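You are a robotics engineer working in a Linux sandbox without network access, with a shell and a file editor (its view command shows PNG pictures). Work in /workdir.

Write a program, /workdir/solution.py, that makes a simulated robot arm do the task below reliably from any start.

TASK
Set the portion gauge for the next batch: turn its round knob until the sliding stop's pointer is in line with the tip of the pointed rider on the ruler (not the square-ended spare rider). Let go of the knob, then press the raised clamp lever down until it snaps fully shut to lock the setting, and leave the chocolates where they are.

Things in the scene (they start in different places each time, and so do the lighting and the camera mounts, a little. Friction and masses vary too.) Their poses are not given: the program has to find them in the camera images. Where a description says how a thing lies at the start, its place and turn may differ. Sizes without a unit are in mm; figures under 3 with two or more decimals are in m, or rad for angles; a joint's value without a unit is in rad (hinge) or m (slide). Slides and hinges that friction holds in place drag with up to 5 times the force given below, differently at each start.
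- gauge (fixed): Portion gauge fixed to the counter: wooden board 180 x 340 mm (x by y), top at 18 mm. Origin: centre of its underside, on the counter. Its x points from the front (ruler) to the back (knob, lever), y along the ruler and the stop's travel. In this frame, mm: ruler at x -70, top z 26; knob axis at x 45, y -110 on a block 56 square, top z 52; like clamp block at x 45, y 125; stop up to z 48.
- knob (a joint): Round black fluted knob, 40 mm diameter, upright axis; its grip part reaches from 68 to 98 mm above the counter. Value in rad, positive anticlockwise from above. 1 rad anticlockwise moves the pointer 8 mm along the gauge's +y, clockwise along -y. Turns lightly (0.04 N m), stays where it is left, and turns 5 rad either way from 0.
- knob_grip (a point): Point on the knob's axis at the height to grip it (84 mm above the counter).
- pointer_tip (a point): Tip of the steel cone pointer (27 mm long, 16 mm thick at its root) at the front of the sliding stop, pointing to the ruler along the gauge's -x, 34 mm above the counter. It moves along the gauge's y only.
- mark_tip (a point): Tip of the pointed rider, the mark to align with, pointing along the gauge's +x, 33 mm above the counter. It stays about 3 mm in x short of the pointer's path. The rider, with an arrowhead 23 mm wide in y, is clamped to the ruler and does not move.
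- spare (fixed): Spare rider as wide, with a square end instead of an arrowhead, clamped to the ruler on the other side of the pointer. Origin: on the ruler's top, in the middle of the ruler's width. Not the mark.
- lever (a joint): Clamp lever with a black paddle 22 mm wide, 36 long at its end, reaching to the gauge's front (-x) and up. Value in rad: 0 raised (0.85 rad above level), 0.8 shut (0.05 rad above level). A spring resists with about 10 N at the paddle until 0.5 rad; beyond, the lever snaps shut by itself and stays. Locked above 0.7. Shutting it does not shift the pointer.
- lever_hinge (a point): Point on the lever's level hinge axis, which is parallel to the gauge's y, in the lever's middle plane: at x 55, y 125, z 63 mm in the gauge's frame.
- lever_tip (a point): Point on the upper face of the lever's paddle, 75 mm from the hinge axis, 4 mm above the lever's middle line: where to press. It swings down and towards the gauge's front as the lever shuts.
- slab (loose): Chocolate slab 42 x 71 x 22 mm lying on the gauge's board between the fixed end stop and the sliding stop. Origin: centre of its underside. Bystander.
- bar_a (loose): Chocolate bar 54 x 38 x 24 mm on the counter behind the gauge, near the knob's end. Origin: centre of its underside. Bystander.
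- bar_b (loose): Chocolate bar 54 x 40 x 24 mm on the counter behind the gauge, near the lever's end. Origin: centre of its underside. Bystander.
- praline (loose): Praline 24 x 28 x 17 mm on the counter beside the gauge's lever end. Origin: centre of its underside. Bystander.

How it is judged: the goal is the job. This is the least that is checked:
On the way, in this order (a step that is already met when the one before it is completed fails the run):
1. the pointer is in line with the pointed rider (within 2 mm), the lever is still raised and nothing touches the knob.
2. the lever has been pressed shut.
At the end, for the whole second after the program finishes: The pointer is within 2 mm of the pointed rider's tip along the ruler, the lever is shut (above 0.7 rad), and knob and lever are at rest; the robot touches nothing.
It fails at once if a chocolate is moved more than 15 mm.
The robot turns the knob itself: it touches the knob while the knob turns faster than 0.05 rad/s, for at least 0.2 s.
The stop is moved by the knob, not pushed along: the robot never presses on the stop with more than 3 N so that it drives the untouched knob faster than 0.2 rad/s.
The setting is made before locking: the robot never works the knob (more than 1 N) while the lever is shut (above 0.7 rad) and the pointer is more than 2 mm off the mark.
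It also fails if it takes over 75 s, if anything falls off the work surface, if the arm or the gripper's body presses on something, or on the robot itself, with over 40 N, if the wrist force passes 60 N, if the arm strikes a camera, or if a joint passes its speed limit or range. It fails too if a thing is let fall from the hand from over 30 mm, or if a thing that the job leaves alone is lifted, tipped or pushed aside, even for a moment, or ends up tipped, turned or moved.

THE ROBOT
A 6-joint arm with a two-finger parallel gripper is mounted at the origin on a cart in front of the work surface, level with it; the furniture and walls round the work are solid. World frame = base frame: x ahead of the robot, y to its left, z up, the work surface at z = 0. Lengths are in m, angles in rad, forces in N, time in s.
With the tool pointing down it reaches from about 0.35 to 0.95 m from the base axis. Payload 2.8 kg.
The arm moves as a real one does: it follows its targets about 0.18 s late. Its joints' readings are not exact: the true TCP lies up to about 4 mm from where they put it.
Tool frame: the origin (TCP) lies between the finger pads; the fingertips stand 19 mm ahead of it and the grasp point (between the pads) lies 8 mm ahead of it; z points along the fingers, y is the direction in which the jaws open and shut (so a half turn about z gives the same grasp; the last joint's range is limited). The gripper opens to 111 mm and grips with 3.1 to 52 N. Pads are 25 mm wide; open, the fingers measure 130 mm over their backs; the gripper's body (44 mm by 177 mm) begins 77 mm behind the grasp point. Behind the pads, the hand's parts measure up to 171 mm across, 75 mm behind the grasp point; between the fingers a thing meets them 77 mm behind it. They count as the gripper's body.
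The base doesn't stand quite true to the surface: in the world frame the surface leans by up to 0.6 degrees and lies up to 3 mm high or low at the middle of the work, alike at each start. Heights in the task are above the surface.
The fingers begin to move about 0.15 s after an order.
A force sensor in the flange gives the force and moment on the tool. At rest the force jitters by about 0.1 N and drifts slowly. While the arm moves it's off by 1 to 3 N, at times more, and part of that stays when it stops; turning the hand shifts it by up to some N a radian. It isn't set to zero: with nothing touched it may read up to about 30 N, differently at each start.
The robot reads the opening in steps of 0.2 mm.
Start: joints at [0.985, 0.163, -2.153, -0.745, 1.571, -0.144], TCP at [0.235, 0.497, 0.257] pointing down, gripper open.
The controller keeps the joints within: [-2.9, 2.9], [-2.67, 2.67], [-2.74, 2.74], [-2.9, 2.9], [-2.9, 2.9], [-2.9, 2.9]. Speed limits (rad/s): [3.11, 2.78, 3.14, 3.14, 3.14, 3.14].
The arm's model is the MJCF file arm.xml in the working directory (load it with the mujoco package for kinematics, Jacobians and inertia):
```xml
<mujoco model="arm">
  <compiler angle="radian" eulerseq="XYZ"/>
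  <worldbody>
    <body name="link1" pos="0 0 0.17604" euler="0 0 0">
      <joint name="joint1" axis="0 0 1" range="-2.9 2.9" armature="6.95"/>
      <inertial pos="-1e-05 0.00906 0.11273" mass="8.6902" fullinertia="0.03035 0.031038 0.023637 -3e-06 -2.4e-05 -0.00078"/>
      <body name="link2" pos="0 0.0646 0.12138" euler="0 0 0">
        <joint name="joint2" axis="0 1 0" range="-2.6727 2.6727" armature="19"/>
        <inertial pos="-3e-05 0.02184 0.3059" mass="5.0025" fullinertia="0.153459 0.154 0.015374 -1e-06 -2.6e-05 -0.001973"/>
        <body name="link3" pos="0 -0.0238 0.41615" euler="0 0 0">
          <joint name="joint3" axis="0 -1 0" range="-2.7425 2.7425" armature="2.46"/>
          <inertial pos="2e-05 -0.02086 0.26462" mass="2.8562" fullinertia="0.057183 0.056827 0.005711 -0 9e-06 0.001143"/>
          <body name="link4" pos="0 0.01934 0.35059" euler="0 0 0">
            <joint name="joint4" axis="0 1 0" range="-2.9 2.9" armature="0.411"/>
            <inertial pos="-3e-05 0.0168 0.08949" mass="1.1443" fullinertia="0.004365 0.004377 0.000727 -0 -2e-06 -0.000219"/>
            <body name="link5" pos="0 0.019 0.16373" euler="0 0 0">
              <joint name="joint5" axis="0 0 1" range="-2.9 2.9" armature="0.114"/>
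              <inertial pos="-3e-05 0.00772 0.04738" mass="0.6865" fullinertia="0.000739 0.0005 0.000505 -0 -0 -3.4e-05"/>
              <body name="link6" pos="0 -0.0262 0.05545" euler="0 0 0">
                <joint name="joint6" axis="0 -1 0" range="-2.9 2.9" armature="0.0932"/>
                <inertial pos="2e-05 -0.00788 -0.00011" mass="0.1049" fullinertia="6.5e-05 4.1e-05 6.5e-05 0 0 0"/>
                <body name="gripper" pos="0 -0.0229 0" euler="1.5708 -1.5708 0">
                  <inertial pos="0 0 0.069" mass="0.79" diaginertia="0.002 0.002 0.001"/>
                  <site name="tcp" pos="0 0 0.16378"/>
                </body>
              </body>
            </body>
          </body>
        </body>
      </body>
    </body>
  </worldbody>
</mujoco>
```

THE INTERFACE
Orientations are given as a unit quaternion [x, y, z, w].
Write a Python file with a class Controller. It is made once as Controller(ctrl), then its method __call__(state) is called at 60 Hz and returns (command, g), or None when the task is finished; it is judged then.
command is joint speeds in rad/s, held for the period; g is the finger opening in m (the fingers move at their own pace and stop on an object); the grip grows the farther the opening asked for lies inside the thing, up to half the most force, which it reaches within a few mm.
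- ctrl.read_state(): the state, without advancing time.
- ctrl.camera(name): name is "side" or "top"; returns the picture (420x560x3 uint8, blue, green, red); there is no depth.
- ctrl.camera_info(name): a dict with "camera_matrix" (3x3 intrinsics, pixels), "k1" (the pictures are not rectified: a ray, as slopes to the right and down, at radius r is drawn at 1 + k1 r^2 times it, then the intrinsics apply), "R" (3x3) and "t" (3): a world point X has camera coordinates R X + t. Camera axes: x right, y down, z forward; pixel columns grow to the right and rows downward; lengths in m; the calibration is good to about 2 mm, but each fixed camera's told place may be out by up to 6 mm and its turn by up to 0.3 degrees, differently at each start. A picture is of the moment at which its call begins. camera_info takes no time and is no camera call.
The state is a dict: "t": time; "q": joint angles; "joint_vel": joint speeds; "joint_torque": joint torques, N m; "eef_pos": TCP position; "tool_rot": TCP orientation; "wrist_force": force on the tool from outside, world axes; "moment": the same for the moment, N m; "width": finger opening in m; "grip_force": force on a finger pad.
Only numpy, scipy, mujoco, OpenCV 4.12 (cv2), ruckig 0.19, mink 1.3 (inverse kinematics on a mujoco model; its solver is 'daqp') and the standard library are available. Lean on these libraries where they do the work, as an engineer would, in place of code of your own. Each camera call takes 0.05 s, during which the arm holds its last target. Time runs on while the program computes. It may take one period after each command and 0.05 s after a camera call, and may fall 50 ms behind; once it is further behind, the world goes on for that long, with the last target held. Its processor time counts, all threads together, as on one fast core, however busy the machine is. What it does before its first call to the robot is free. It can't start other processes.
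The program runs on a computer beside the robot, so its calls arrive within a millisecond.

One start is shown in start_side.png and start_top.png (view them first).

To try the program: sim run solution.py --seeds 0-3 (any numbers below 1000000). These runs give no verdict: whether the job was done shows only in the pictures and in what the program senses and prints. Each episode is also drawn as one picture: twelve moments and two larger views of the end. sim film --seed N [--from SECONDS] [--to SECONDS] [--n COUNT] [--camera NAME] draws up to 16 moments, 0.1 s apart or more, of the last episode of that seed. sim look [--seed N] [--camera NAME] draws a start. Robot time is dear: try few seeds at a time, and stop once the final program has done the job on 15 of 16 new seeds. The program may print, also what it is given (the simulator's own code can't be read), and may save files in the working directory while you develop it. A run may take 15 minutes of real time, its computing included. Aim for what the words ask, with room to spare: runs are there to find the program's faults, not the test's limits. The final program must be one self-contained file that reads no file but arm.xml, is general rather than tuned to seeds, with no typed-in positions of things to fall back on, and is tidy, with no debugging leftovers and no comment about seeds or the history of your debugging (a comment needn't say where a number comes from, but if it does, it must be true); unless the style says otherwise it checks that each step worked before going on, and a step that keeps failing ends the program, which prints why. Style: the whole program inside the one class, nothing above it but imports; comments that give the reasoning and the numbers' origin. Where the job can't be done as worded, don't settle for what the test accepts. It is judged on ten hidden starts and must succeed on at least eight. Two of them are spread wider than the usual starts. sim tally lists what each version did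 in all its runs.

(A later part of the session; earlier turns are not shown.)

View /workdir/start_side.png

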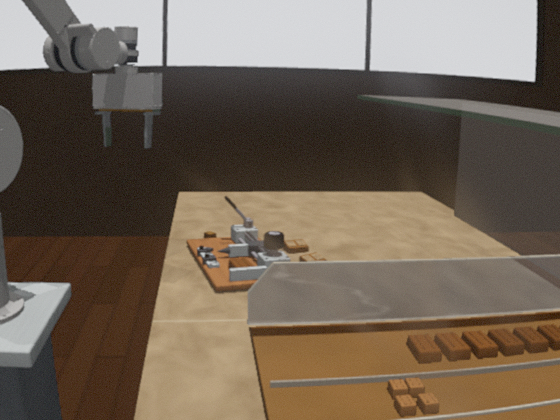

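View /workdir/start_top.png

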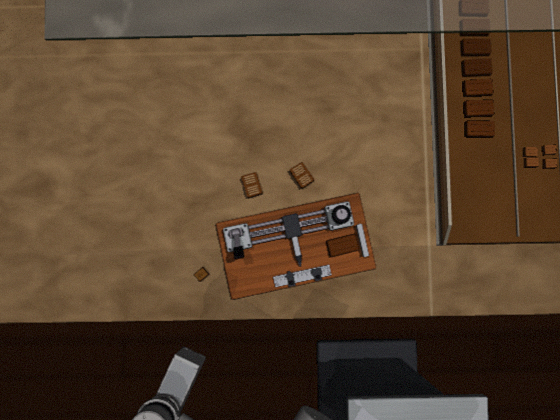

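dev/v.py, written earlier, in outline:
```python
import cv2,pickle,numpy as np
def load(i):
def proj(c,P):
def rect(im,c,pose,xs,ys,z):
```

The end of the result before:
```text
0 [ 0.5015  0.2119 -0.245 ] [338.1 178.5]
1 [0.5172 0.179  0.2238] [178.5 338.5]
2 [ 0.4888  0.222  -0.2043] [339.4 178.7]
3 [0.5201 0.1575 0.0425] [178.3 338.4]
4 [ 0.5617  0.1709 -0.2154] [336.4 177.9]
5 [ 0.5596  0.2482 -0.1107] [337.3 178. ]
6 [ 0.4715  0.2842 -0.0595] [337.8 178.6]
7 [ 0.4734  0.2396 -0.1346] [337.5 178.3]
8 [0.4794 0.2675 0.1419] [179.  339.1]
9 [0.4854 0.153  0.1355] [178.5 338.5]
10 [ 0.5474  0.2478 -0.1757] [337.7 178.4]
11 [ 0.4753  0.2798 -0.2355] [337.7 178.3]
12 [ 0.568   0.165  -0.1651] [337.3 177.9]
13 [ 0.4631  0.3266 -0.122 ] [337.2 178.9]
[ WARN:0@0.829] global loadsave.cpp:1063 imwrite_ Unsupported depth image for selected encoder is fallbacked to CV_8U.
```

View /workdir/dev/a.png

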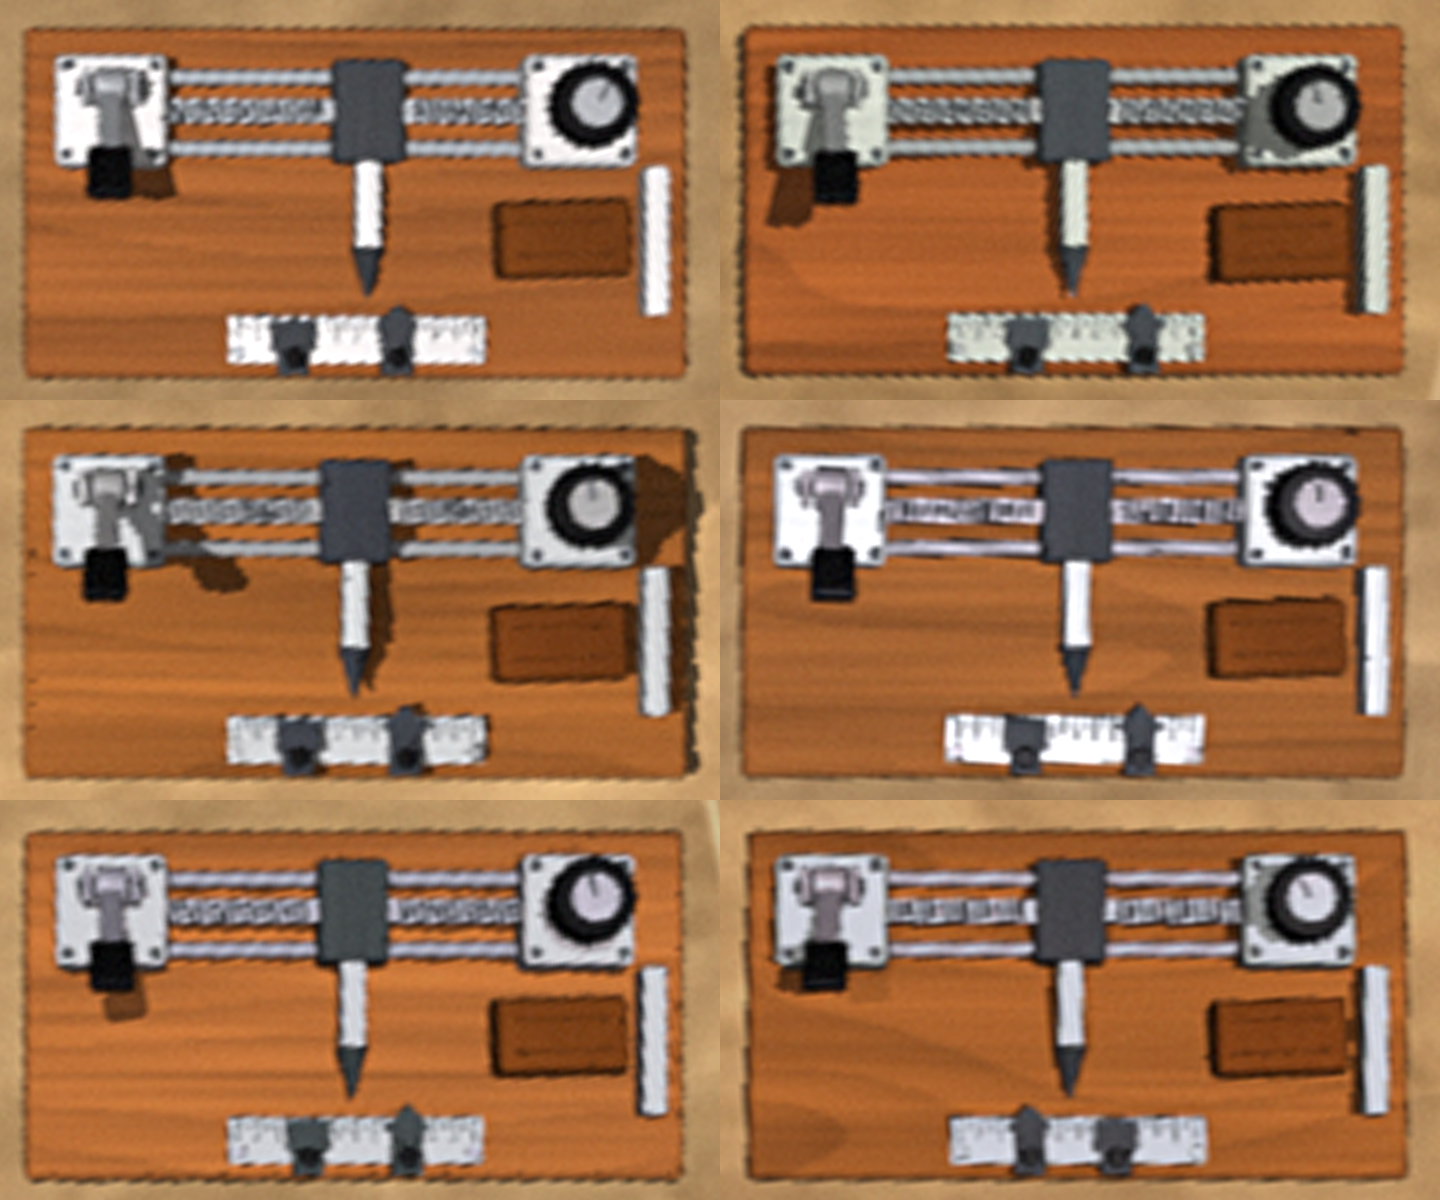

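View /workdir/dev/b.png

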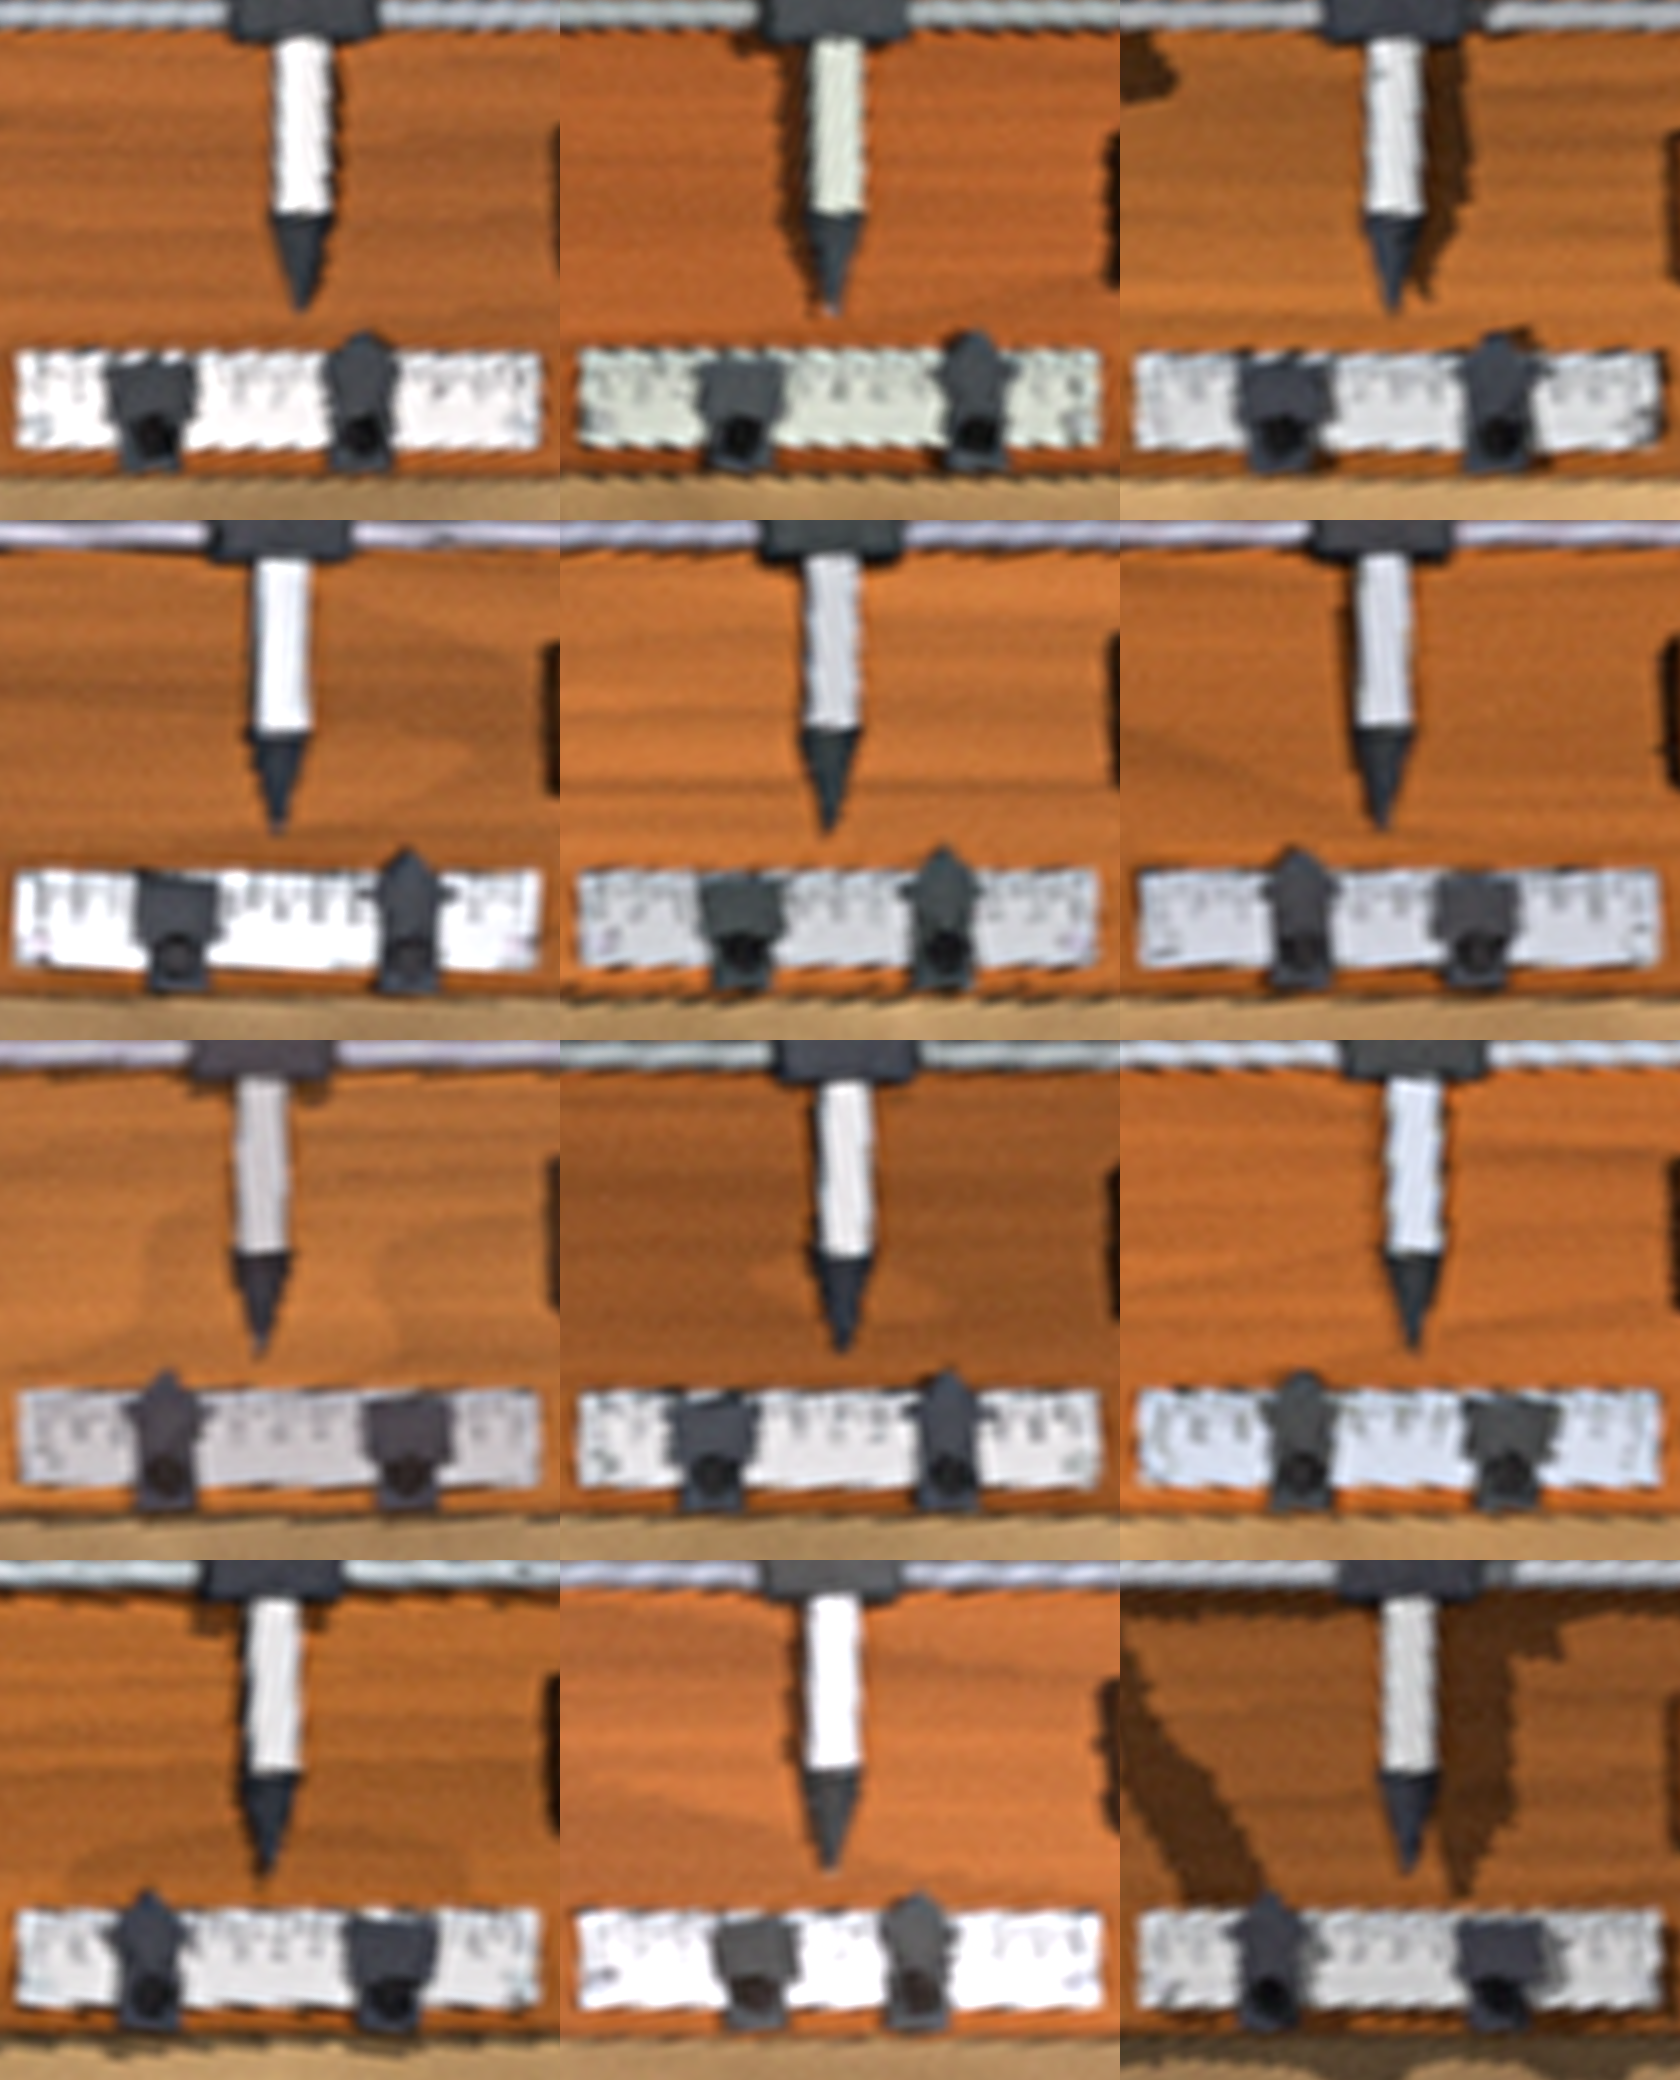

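```bash
cd /workdir; cat > dev/v2.py <<'E'
import sys; sys.path.insert(0,'dev')
from v import *
from scipy.optimize import least_squares
A=[];M=[];S=[];P=[];N=[]
for i in range(14):
    im,c,d=load(i); p,s=coarse(im,c)
    ys=np.arange(.06,-.06,-.00025)
    r=rect(im,c,p,np.arange(-.078,-.064,.001),ys,.031)[...,2].mean(0)
    k=np.convolve(r,np.ones(64)/64,'same'); k[:32]=k[-32:]=999
    a=ys[np.argmin(np.where(ys>0,k,999))];b=ys[np.argmin(np.where(ys<0,k,999))]
    f=lambda y:rect(im,c,p,np.arange(-.04,-.1,-.0001),y+np.arange(.025,-.025,-.0001),.033)
    A_,B_=f(a),f(b)
    if A_[130:170,220:280,2].mean()>B_[130:170,220:280,2].mean(): A_,B_=B_,A_; a,b=b,a
    M.append(A_);S.append(B_)
    r=rect(im,c,p,np.arange(-.015,.015,.001),ys,.048)[...,0].mean(0)
    y=ys[np.argmax(np.convolve(r,np.ones(56),'same'))]
    print(i,round(a,4),round(b,4),round(y,4), np.median(rect(im,c,p,np.arange(-.045,-.02,.001),np.arange(.03,.15,.001),.018).reshape(-1,3),0),np.median(im.reshape(-1,3),0))
    P.append(rect(im,c,p,np.arange(.08,-.055,-.0001125)[:1200],y+np.arange(.025,-.025,-.0001),.048))
    r=rect(im,c,p,np.arange(.1,-.1,-.0005),np.arange(.18,-.18,-.0005),.034)
    w=np.median(r[200:300,60:280].reshape(-1,3),0)
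    N.append(r[...,0]-w[0]/w[2]*r[...,2])
def grid(a):
    a=a.copy(); a[::100]=255; a[:,50::100]=255; return a
cv2.imwrite('dev/a.png',np.hstack([np.vstack([grid(np.mean(M,0)[:600,:500]),grid(np.mean(S,0)[:600,:500])]),grid(np.mean(P,0)[:,:500])])*1.4)
cv2.imwrite('dev/b.png',np.vstack([np.hstack([N[a],N[b]]) for a,b in((1,2),(11,10),(6,13))])*3+40)
# wall top from both cameras, start 0
im,c,d=load(0); s=d['side_info']
def tri(u1,u2): return least_squares(lambda X:np.r_[proj(c,X)-u1,proj(s,X)-u2],[.5,0,.1])
r=tri([456,222],[284,260]);print(r.x,r.fun)
r=tri([446,240],[262,325]);print(r.x,r.fun)
E
python dev/v2.py; MUJOCO_GL=osmesa python -c "
import mujoco
m=mujoco.MjModel.from_xml_path('arm.xml'); r=mujoco.Renderer(m); print('ok')" 2>&1 | tail -1
```

View /workdir/dev/a.png

View /workdir/dev/b.png

```text
0 -0.0205 0.032 -0.0043 [ 36.029617  71.169876 122.093094] [ 63.5       92.       115.166664]
1 -0.034 0.025 0.002 [ 32.521812  68.760155 125.70417 ] [ 61.166668  93.333336 119.666664]
2 -0.025 0.029 0.0025 [ 35.681145  76.19117  128.47656 ] [ 65.        94.833336 119.      ]
3 -0.0325 0.0252 0.001 [ 36.142464  71.08386  118.66057 ] [ 66.166664  93.666664 117.166664]
4 -0.026 0.0242 0.0027 [ 39.32457  80.13544 136.04915] [ 66.833336  94.833336 121.833336]
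5 0.0245 -0.0198 0.0042 [ 29.836632  66.62977  117.1519  ] [ 65.166664  94.333336 123.5     ]
6 0.0282 -0.0323 0.0045 [ 42.426666  82.735794 134.24583 ] [ 65.333336  91.333336 117.333336]
7 -0.027 0.0317 -0.0008 [ 30.386091  62.840897 109.09155 ] [ 64.833336  93.333336 118.      ]
8 0.0245 -0.027 -0.003 [ 33.98288  74.39573 132.60753] [ 65.5       97.833336 129.83333 ]
9 0.0325 -0.0278 0.003 [ 29.816431  66.43292  114.22623 ] [ 65.5  95.  121. ]
10 -0.0198 0.021 0.002 [ 40.16842  74.21234 127.4335 ] [ 68.5  98.5 125.5]
11 0.0317 -0.0253 -0.0018 [ 28.59864   59.777184 102.14502 ] [ 60.        86.833336 109.333336]
12 -0.0215 0.022 -0.0028 [ 34.592552  69.845146 119.76529 ] [ 67.        95.833336 119.166664]
13 -0.0195 0.0335 -0.0008 [ 36.21597   70.13211  116.285995] [ 65.666664  94.166664 116.666664]
[ 0.53751727 -0.05479128  0.11036678] [-0.16816332  1.63677676  1.22404312 -0.12338199]
[ 0.49831842 -0.0630322   0.00288846] [-0.16783217  2.41787856  1.7089632  -0.1202051 ]
AttributeError: 'NoneType' object has no attribute 'glGetError'
[ WARN:0@2.545] global loadsave.cpp:1063 imwrite_ Unsupported depth image for selected encoder is fallbacked to CV_8U.
```

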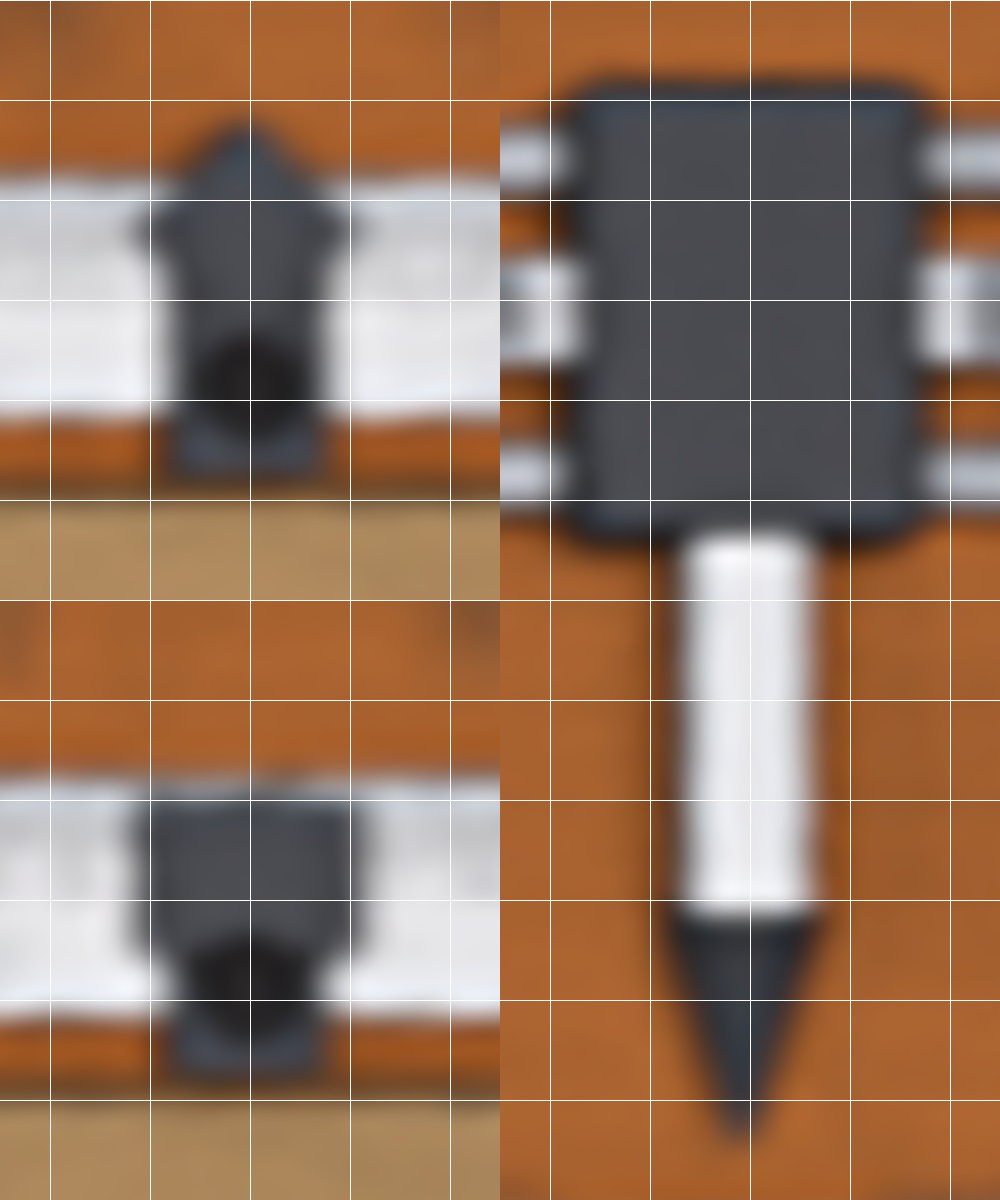

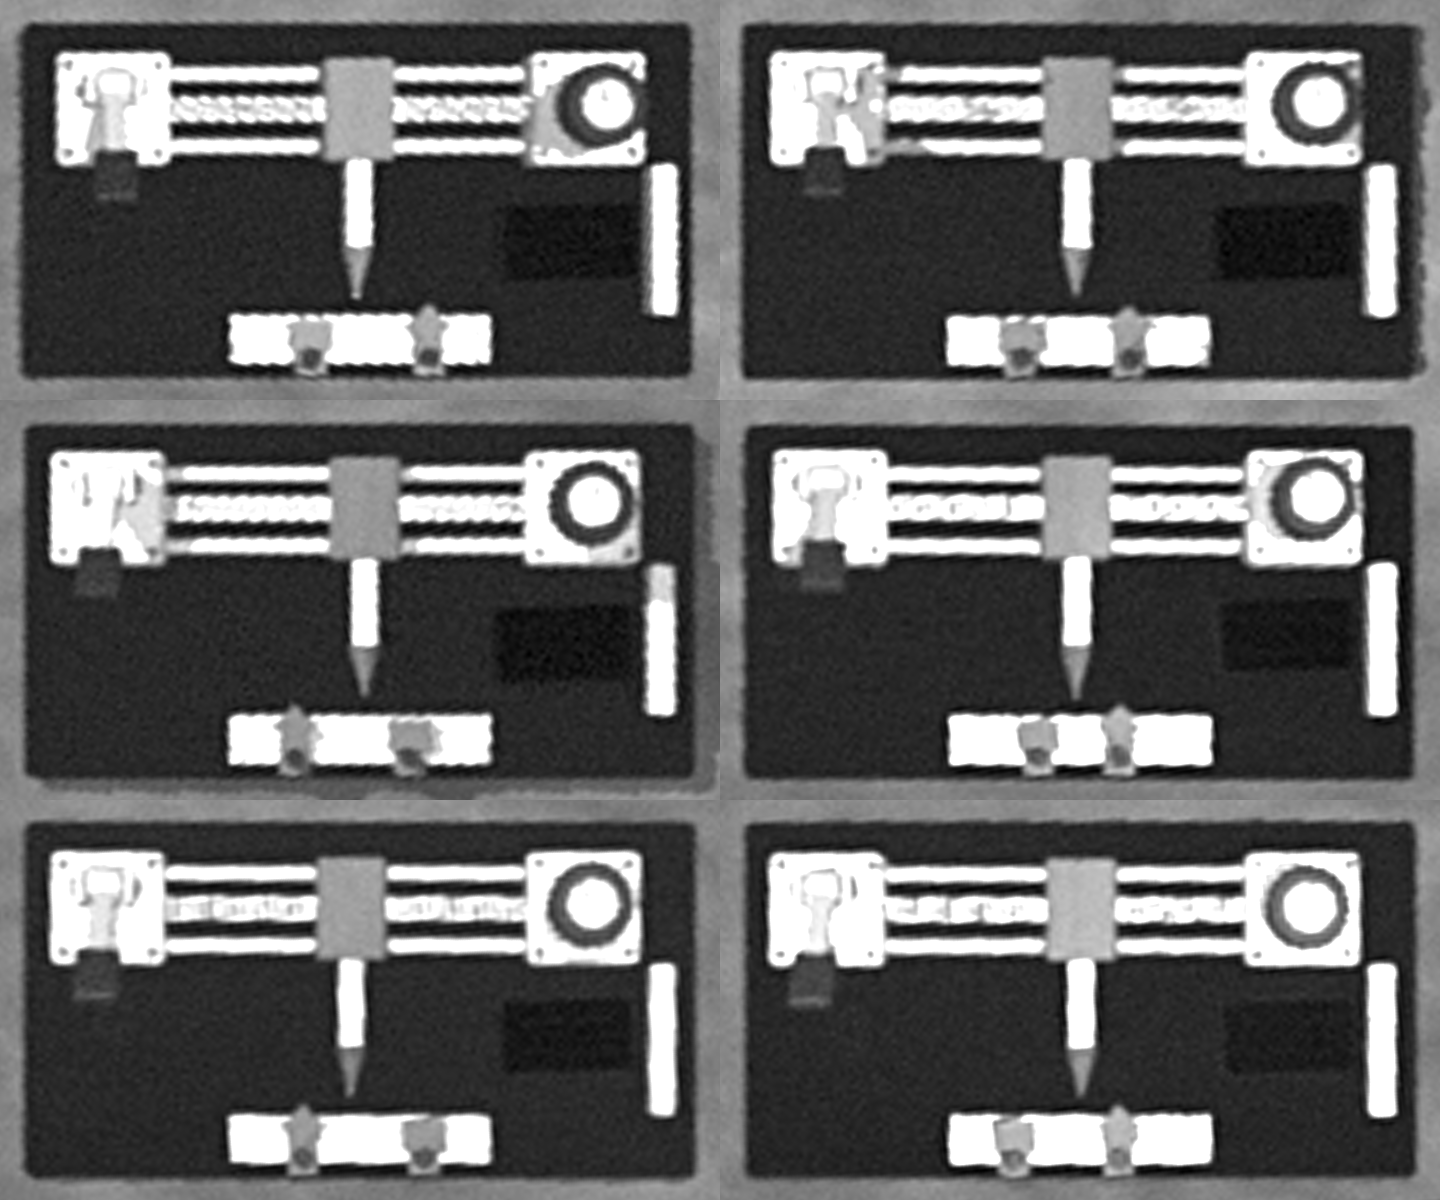

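```bash
cd /workdir; cat > solution.py <<'E'
import cv2
import mink
import mujoco
import numpy as np
from ruckig import InputParameter, Ruckig, Trajectory
from scipy.ndimage import gaussian_filter1d, uniform_filter1d
from scipy.optimize import least_squares
from scipy.spatial.transform import Rotation


class Controller:
    """Sets the portion gauge to the pointed rider and locks it.

    The top camera gives the gauge's pose and the gap from pointer to mark. The gap is a
    difference within one picture, so the camera's mounting error drops out of it. The knob's
    place does carry that error, so the fingers feel for its axis before they grip it. The knob
    is turned by gap / lead and the result is looked at; only then is the lever pressed.

    The job is a generator that yields one command per period. A hand pose is
    [x, y, z, yaw] of the TCP with the tool pointing down. Units are m, rad, N and s.
    """

    DT = 1 / 60

    # From the task's description, in the gauge's frame.
    BOARD_HALF = np.array([0.090, 0.170])
    BOARD_Z = 0.018
    BLOCK_HALF = 0.028
    KNOB = np.array([0.045, -0.110, 0.084])
    KNOB_DIAMETER = 0.040
    LEAD = 0.008                      # pointer travel per rad of the knob
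    CLAMP_BLOCK = np.array([0.045, 0.125])
    HINGE = np.array([0.055, 0.125, 0.063])
    LEVER_RAISED = 0.85               # above level; it snaps at 0.35 and is shut at 0.05
    PADDLE_FACE = 0.004               # above the lever's middle line
    RULER_X = -0.070
    STOP_Z = 0.048
    POINTER_Z = 0.034
    MARK_Z = 0.033

    # Measured in top-camera pictures rectified into the gauge's frame.
    RULER_HALF = np.array([0.012, 0.065])
    RIDER_WIDTH = 0.016               # the body, behind the head
    BAR_WIDTH = 0.014                 # the stop's bright bar, which carries the cone
    BAR_X = (-0.018, 0.016)           # each x span keeps clear of its part's blurred ends
    CONE_X = (-0.044, -0.026)
    RIDER_X = (-0.079, -0.061)        # where a rider is seen against the ruler
    ARROW_X = (-0.056, -0.053)        # beyond the ruler's edge: only the arrowhead gets here
    SHUT_PADDLE_X = (-0.020, -0.012)  # covered by the paddle only when the lever is shut

    # From the gripper's description.
    GRASP_AHEAD = 0.008
    TIP_AHEAD = 0.019
    FINGER_THICKNESS = 0.0095         # (130 mm over the backs - 111 mm opening) / 2

    # Leaves 22 mm on each side of the knob; camera (6 mm, 0.3 degrees at 1.4 m, 2 mm) and arm
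    # (4 mm) can together be 19 mm out.
    OPENING = 0.084
    TRAVEL_Z = 0.20                   # fingertips about 50 mm above the raised lever
    MAX_STROKE = 5.0                  # the last joint has 5.8 rad; the rest is margin
    ALIGNED = 0.0007                  # about a third of the 2 mm allowed and of a pixel
    SETTLE = 0.4                      # about twice the arm's lag

    def __init__(self, ctrl):
        self.ctrl = ctrl
        self.state = ctrl.read_state()
        self.camera = ctrl.camera_info("top")
        self.target = mink.Configuration(mujoco.MjModel.from_xml_path("arm.xml"))
        self.target.update(np.array(self.state["q"]))
        self.tcp_task = mink.FrameTask("tcp", "site", position_cost=1.0, orientation_cost=0.3)
        self.limits = [mink.ConfigurationLimit(self.target.model)]
        tool_x = Rotation.from_quat(self.state["tool_rot"]).apply([1, 0, 0])
        self.home = np.append(self.state["eef_pos"], np.arctan2(tool_x[1], tool_x[0]))
        self.pose = self.home.copy()
        self.opening = self.OPENING
        self.gauge = None             # [x, y, yaw] as the camera sees it
        self.offset = np.zeros(2)     # what the arm feels minus what the camera sees
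        self.steps = self._run()

    def __call__(self, state):
        self.state = state
        return next(self.steps, None)

    # ------------------------------------------------------------------ the job

    def _run(self):
        try:
            picture = self._look()
            self.gauge = self._find_gauge(picture)
            yield from self._set_pointer(picture)
            yield from self._lock()
        except RuntimeError as why:
            print(f"Stopped: {why}")
            yield from self._let_go()

    def _set_pointer(self, picture):
        """Turn the knob until the camera, with the hand well away, shows no gap."""
        if self._lever_is_shut(picture):
            raise RuntimeError("the lever is already shut, so the knob must not be turned")
        gap = self._gap(picture)
        print(f"The mark is {gap * 1e3:+.1f} mm from the pointer")
        # Three turns and two presses fit into the 75 s.
        for attempt in range(3):
            yield from self._turn_knob(gap / self.LEAD, feel_first=attempt == 0)
            yield from self._move(self.home)
            gap = self._gap(self._look())
            print(f"After turning: {gap * 1e3:+.1f} mm")
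            if abs(gap) < self.ALIGNED:
                return
        raise RuntimeError("the pointer is still off the mark; the lever is left raised")

    def _turn_knob(self, angle, feel_first):
        angle = np.clip(angle, -self.MAX_STROKE, self.MAX_STROKE)
        x, y, z = self._to_world(self.KNOB)
        # The last joint is within 0.2 rad of mid-range when the yaw equals the hand's bearing
        # from the base, so the stroke is laid evenly about that.
        start_yaw = np.arctan2(y, x) - angle / 2
        yaw = start_yaw + (np.copysign(np.pi / 2, angle) if feel_first else 0.0)
        self.opening = self.OPENING
        yield from self._move([x, y, self.TRAVEL_Z, yaw])
        yield from self._move([x, y, z + self.GRASP_AHEAD, yaw], speed=0.06, max_force=10.0)
        if feel_first:
            # Two directions at right angles fix the axis; the second is that of the grip.
            yield from self._centre_on_knob()
            yield from self._move(np.append(self.pose[:3], start_yaw))
            yield from self._centre_on_knob()
        yield from self._grip_knob()
        yield from self._move(self.pose + [0, 0, 0, angle], turn_speed=1.2, max_force=30.0)
        yield from self._let_go()

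    def _centre_on_knob(self):
        """Close slowly until a finger touches, then shift along the jaws to even them out."""
        jaw = np.array([np.sin(self.pose[3]), -np.cos(self.pose[3]), 0.0])
        rest = yield from self._resting_force()
        # 1.5 N is far above the sensor's 0.1 N jitter. At 12 mm/s the fingers' 0.15 s delay
        # lets each of them run on by under 1 mm.
        while abs(push := (self.state["wrist_force"] - rest) @ jaw) < 1.5:
            if self.state["grip_force"] > 1.5:
                break
            if self.state["width"] < self.KNOB_DIAMETER - 0.006:
                raise RuntimeError("the fingers found no knob")
            self.opening -= 0.012 * self.DT
            yield self._hold()
        # The knob pushes the touching finger outwards, that is, to the side it stands on.
        shift = np.sign(push) * max(self.state["width"] - self.KNOB_DIAMETER, 0.0) / 2 * jaw
        self.offset += shift[:2]
        self.opening = self.OPENING
        yield from self._wait(0.3)
        yield from self._move(self.pose + np.append(shift, 0.0))

    def _grip_knob(self):
        # Asking for 8 mm less than the knob gives the full 26 N: even with a friction
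        # coefficient of 0.3 that holds 0.3 N m, and the knob drags with 0.2 N m at most.
        self.opening = self.KNOB_DIAMETER + 0.008
        yield from self._wait(0.6)
        while self.opening > self.KNOB_DIAMETER - 0.008:
            self.opening -= 0.02 * self.DT
            yield self._hold()
        yield from self._wait(self.SETTLE)
        if abs(self.state["width"] - self.KNOB_DIAMETER) > 0.005 or self.state["grip_force"] < 10:
            raise RuntimeError("the knob is not firmly between the fingers")

    def _let_go(self):
        self.opening = self.OPENING
        yield from self._wait(0.6)
        yield from self._move([*self.pose[:2], max(self.pose[2], self.TRAVEL_Z), self.pose[3]])

    def _lock(self):
        """Press the lever through its snap point and see that it stays shut."""
        # The first press ends 12 mm past the snap point and 9 mm above the shut paddle, which
        # covers the surface's and the arm's height errors either way. The second goes deeper.
        for end_angle in (0.18, 0.10):
            yield from self._press_lever(end_angle)
            yield from self._move(self.home)
            picture = self._look()
            if self._lever_is_shut(picture):
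                print(f"Locked, with the mark {self._gap(picture) * 1e3:+.1f} mm from the pointer")
                return
        raise RuntimeError("the lever does not stay shut")

    def _press_lever(self, end_angle):
        start_angle = self.LEVER_RAISED + 0.2     # 14 mm clear of the paddle
        start = self._pressing_pose(start_angle)
        self.opening = 0.0
        yield from self._move([*start[:2], self.TRAVEL_Z, start[3]])
        yield from self._move(start, speed=0.06, max_force=10.0)
        # 0.45 rad/s is about 30 mm/s; the spring takes about 10 N, so 30 N means a jam.
        yield from self._follow(
            lambda s: self._pressing_pose(start_angle + s * (end_angle - start_angle)),
            rate=0.45 / (start_angle - end_angle), max_force=30.0)
        yield from self._move([*self.pose[:2], self.TRAVEL_Z, self.pose[3]])

    def _pressing_pose(self, angle):
        """Hand pose that puts the shut fingers' front edge on the paddle at this lever angle.

        The edge follows the paddle's own arc, so it does not slide. It bears 70 mm from the
        hinge, 5 mm inside the given pressing point, to keep away from the paddle's end. The
        jaws lie along the lever, which lays the fingers' 25 mm across the 22 mm paddle.
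        """
        along = np.array([-np.cos(angle), 0.0, np.sin(angle)])
        normal = np.array([np.sin(angle), 0.0, np.cos(angle)])
        edge = self.HINGE + 0.070 * along + self.PADDLE_FACE * normal
        tcp = self._to_world(edge + [self.FINGER_THICKNESS, 0.0, self.TIP_AHEAD])
        return np.append(tcp, self.gauge[2] % np.pi - np.pi / 2 + np.pi * (self.gauge[2] % np.pi < np.pi / 2))

    def _to_world(self, point):
        return self._place(self.gauge, point) + np.append(self.offset, 0.0)

    # ------------------------------------------------------------------ motion

    def _move(self, goal, speed=0.35, turn_speed=1.5, max_force=None):
        """Straight move to a hand pose; the default speeds are about half the joints' limits."""
        start, change = self.pose, np.asarray(goal) - self.pose
        seconds = max(np.linalg.norm(change[:3]) / speed, abs(change[3]) / turn_speed, 0.1)
        yield from self._follow(lambda s: start + s * change, 1 / seconds, max_force)

    def _follow(self, path, rate, max_force):
        """Run through path(0..1) with limited jerk, at up to `rate` per second, and settle."""
        plan = InputParameter(1)
        plan.current_position, plan.target_position = [0.0], [1.0]
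        plan.max_velocity, plan.max_acceleration, plan.max_jerk = [rate], [4 * rate], [30 * rate]
        timing = Trajectory(1)
        Ruckig(1).calculate(plan, timing)
        rest = self.state["wrist_force"]
        for t in np.arange(self.DT, timing.duration + self.SETTLE, self.DT):
            if max_force and np.linalg.norm(self.state["wrist_force"] - rest) > max_force:
                raise RuntimeError(f"the hand met more than {max_force:.0f} N of resistance")
            yield self._command(path(timing.at_time(min(t, timing.duration))[0][0]))

    def _command(self, pose):
        """Joint speeds that carry the arm's target to this pose within one period."""
        self.pose = pose
        down = mink.SO3.from_z_radians(pose[3]) @ mink.SO3.from_x_radians(np.pi)
        self.tcp_task.set_target(mink.SE3.from_rotation_and_translation(down, pose[:3]))
        speeds = mink.solve_ik(self.target, [self.tcp_task], self.DT, "daqp", damping=1e-6,
                               limits=self.limits)
        self.target.integrate_inplace(speeds, self.DT)
        return speeds, self.opening

    def _hold(self):
        return np.zeros(6), self.opening

    def _wait(self, seconds):
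        for _ in range(round(seconds / self.DT)):
            yield self._hold()

    def _resting_force(self):
        """The sensor's present zero, which shifts with every move."""
        readings = []
        for command in self._wait(0.2):
            yield command
            readings.append(self.state["wrist_force"])
        return np.mean(readings, axis=0)

    # ------------------------------------------------------------------ vision

    def _look(self):
        """Mean of six frames, which brings the noise of 3 grey levels down to about 1."""
        return np.mean([self.ctrl.camera("top") for _ in range(6)], axis=0, dtype=np.float32)

    @staticmethod
    def _place(frame, points):
        """World coordinates of points given in the level frame [x, y, yaw]."""
        turn = Rotation.from_euler("z", frame[2]).as_matrix()
        return points @ turn.T + [frame[0], frame[1], 0.0]

    def _sample(self, image, frame, points):
        """The image's values where the camera sees a 2-D array of points of the frame."""
        seen = self._place(frame, points) @ self.camera["R"].T + self.camera["t"]
        slopes = seen[..., :2] / seen[..., 2:]
        slopes *= 1 + self.camera["k1"] * (slopes ** 2).sum(axis=-1, keepdims=True)
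        matrix = self.camera["camera_matrix"]
        pixels = (slopes @ matrix[:2, :2].T + matrix[:2, 2]).astype(np.float32)
        return cv2.remap(image, pixels, None, cv2.INTER_CUBIC)

    def _rectify(self, image, frame, xs, ys, z):
        """The image laid onto the frame's plane at height z; rows are x, columns are y."""
        grid = np.stack(np.broadcast_arrays(xs[:, None], ys[None, :], z), axis=-1)
        return self._sample(image, frame, grid)

    def _strip(self, image, x_span, ys, z):
        """Rectified strip of the gauge, with a row for every mm of x."""
        return self._rectify(image, self.gauge, np.arange(*x_span, 0.001), ys, z)

    @staticmethod
    def _redness(picture):
        """About 0.55 on the board, 0.3 on the counter and 0 on steel or black, lit or shaded."""
        blue, _, red = cv2.split(picture)
        return (red - blue) / (red + blue + 5)

    def _find_gauge(self, picture):
        """Match a plan of the gauge over the whole view at every turn, then fit its edges."""
        redness = self._redness(picture)
        step = 0.004
        xs, ys = (step * np.arange(-n, n + 1) for n in (26, 46))    # the board and a rim of counter
        plan = np.full((len(xs), len(ys)), 0.3, np.float32)
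        for centre, half, value in (((0, 0), self.BOARD_HALF, 0.55),
                                    (self.KNOB, [self.BLOCK_HALF] * 2, 0.0),
                                    (self.CLAMP_BLOCK, [self.BLOCK_HALF] * 2, 0.0),
                                    ((self.RULER_X, 0), self.RULER_HALF, 0.0)):
            plan[np.ix_(abs(xs - centre[0]) < half[0], abs(ys - centre[1]) < half[1])] = value

        eye, axis = -self.camera["R"].T @ self.camera["t"], self.camera["R"][2]
        middle = eye - axis * eye[2] / axis[2]
        span = np.arange(-0.66, 0.66, step)                         # the view is 1.3 m wide
        best_score, best = -1.0, None
        for yaw in np.radians(np.arange(-180, 180, 4)):
            frame = [middle[0], middle[1], yaw]
            view = self._rectify(redness, frame, span, span, self.BOARD_Z)
            _, score, _, (col, row) = cv2.minMaxLoc(
                cv2.matchTemplate(view, plan, cv2.TM_CCOEFF_NORMED))
            if score > best_score:
                centre = self._place(frame, np.array([span[row] - xs[0], span[col] - ys[0], 0]))
                best_score, best = score, np.array([centre[0], centre[1], yaw])
        if best_score < 0.5:
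            raise RuntimeError("the gauge is not to be seen")
        for _ in range(3):
            best = self._fit_board_edges(redness, best)
        return best

    def _fit_board_edges(self, redness, frame):
        """Correct the frame so that the board's outline lies where the redness falls off."""
        across = np.arange(-0.010, 0.010, 0.0002)
        rows, misses = [], []
        for normal in np.array([[1, 0], [-1, 0], [0, 1], [0, -1]]):
            tangent = np.array([-normal[1], normal[0]])
            reach = abs(tangent) @ self.BOARD_HALF - 0.010
            edge = normal * self.BOARD_HALF + np.arange(-reach, reach, 0.002)[:, None] * tangent
            points = np.pad(edge[:, None] + across[:, None] * normal, ((0, 0), (0, 0), (0, 1)),
                            constant_values=self.BOARD_Z)
            slope = gaussian_filter1d(self._sample(redness, frame, points), 5, axis=1, order=1)
            misses.append(across[slope.argmin(axis=1)])
            # How far each edge point moves outwards with the frame's x, y and yaw.
            rows.append(np.column_stack([np.tile(normal, (len(edge), 1)), -edge @ tangent]))
        rows, misses = np.vstack(rows), np.concatenate(misses)
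        dx, dy, dyaw = least_squares(lambda p: (rows @ p - misses) * 1e3, np.zeros(3),
                                     loss="cauchy").x
        return np.append(self._place(frame, np.array([dx, dy, 0.0]))[:2], frame[2] + dyaw)

    def _gap(self, picture):
        """The mark's y minus the pointer's y.

        A pixel is 2.3 mm and the tips are blurred, so each part is located by its line of
        symmetry, which is averaged from many rows. Each is rectified at its own height, as the
        camera looks at them aslant.
        """
        ys = np.arange(-0.058, 0.058, 0.0002)                       # within the ruler's ends
        # Blue minus the wood's share of it is zero on wood, lit or shaded, and positive on steel.
        bare = self._strip(picture, (-0.050, -0.030), ys + 0.080, self.BOARD_Z)
        steel = picture[..., 0] - np.median(bare[..., 0] / bare[..., 2]) * picture[..., 2]
        return self._mark_y(picture, steel, ys) - self._pointer_y(steel, ys)

    def _pointer_y(self, steel, ys):
        bar = self._strip(steel, self.BAR_X, ys, self.STOP_Z)
        guess = ys[self._smooth(bar, ys, self.BAR_WIDTH).argmax()]
        bar_y = self._middle(bar, ys, guess, 0.012, 0.4, 0.8)
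        cone = self._strip(steel, self.CONE_X, ys, self.POINTER_Z)
        cone_y = self._middle(cone, ys, guess, 0.012, 0.1, 0.6)
        if not abs(bar_y - cone_y) < 0.002:
            raise RuntimeError("the pointer cannot be made out")
        return (bar_y + cone_y) / 2

    def _mark_y(self, picture, steel, ys):
        # A rider's outline lies midway between its top and the ruler's, about 2 mm below the tip.
        grey = self._strip(picture.mean(axis=2), self.RIDER_X, ys, self.MARK_Z - 0.002)
        dark = np.percentile(grey, 75) - grey
        profile = self._smooth(dark, ys, self.RIDER_WIDTH)
        first = ys[profile.argmax()]
        second = ys[np.where(abs(ys - first) > 0.023, profile, -np.inf).argmax()]
        arrow = self._smooth(self._strip(steel, self.ARROW_X, ys, self.MARK_Z), ys, 0.006)
        beyond = np.interp([first, second], ys, arrow) - np.median(arrow)
        if beyond.max() < 5 or beyond.min() > beyond.max() / 2:
            raise RuntimeError("the pointed rider cannot be told from the spare")
        # Only the darkest part of the contrast counts, which leaves out shadows on the ruler.
        return self._middle(dark, ys, (first, second)[beyond.argmax()], 0.015, 0.5, 0.85)

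    @staticmethod
    def _smooth(strip, ys, width):
        """A strip's profile along y, averaged over a part's width: it peaks at that part."""
        return uniform_filter1d(strip.mean(axis=0), round(width / (ys[1] - ys[0])))

    @staticmethod
    def _middle(strip, ys, guess, reach, low, high):
        """Centroid in y of the part near `guess`, its outline drawn softly between the shares
        `low` and `high` of its own level, so that shading within it carries no weight."""
        level = np.median(strip[:, abs(ys - guess) < 0.003])
        cover = np.clip((strip / level - low) / (high - low), 0, 1).sum(axis=0)
        return np.average(ys, weights=cover * (abs(ys - guess) < reach) + 1e-9)

    def _lever_is_shut(self, picture):
        """Shut, the black paddle hides wood that shows while the lever is raised."""
        ys = self.HINGE[1] + np.arange(-0.005, 0.005, 0.001)
        paddle = self._strip(self._redness(picture), self.SHUT_PADDLE_X, ys, self.HINGE[2] + 0.007)
        return np.median(paddle) < 0.3
E
python - <<'E'
import re
s=open('/workdir/solution.py').read()
s=s.replace("self.gauge[2] % np.pi - np.pi / 2 + np.pi * (self.gauge[2] % np.pi < np.pi / 2))","(self.gauge[2] + np.pi / 2) % np.pi)")
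open('/workdir/solution.py','w').write(s)
E
cat > dev/off.py <<'E'
import sys,time; sys.path[:0]=['dev','.']
from v import *
from solution import Controller
class C(Controller):
    def _middle(s,*a):
        r=Controller._middle(*a); s.m.append(r); return r
class F:
    def __init__(s,d): s.d=d
    def read_state(s): return s.d['state']
    def camera_info(s,n): return s.d[n+'_info']
for i in range(14):
    im,c,d=load(i); k=C(F(d)); k.m=[]; t=time.process_time(); k.gauge=k._find_gauge(im); t=time.process_time()-t
    g=k._gap(im); m=np.array(k.m)*1e3
    ys=np.arange(-.058,.058,.0002)
    bare = k._strip(im, (-0.050, -0.030), ys + 0.080, .018); steel = im[..., 0] - np.median(bare[..., 0] / bare[..., 2]) * im[..., 2]
    tip=Controller._middle(k._strip(steel,(-.0555,-.052),ys,.033),ys,k.m[0],.008,.3,.9)*1e3
    tail=Controller._middle(k._strip(steel,(-.087,-.084),ys,.031),ys,k.m[0],.011,.3,.8)*1e3
    ar=k._smooth(k._strip(steel,k.ARROW_X,ys,.033),ys,.006); ar-=np.median(ar)
    print(i,k.gauge.round(4),((k.gauge-coarse(im,c)[0])*1e3).round(1),'t%.2f'%t,'gap %.2f'%(g*1e3),'bar-cone %.2f tip-mark %.2f tail-mark %.2f'%(m[1]-m[2],tip-m[0],tail-m[0]),'arrow %.1f other %.1f'%(ar.max(),ar[abs(ys-k.m[0])>.015].max()),k._lever_is_shut(im))
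E
python dev/off.py
```

```text
/workdir/solution.py:350: RuntimeWarning: invalid value encountered in divide
  steel = picture[..., 0] - np.median(bare[..., 0] / bare[..., 2]) * picture[..., 2]
Traceback (most recent call last):
  File "/workdir/dev/off.py", line 13, in <module>
    g=k._gap(im); m=np.array(k.m)*1e3
  File "/workdir/solution.py", line 351, in _gap
    return self._mark_y(picture, steel, ys) - self._pointer_y(steel, ys)
           ~~~~~~~~~~~~^^^^^^^^^^^^^^^^^^^^
  File "/workdir/solution.py", line 373, in _mark_y
    raise RuntimeError("the pointed rider cannot be told from the spare")
RuntimeError: the pointed rider cannot be told from the spare
```

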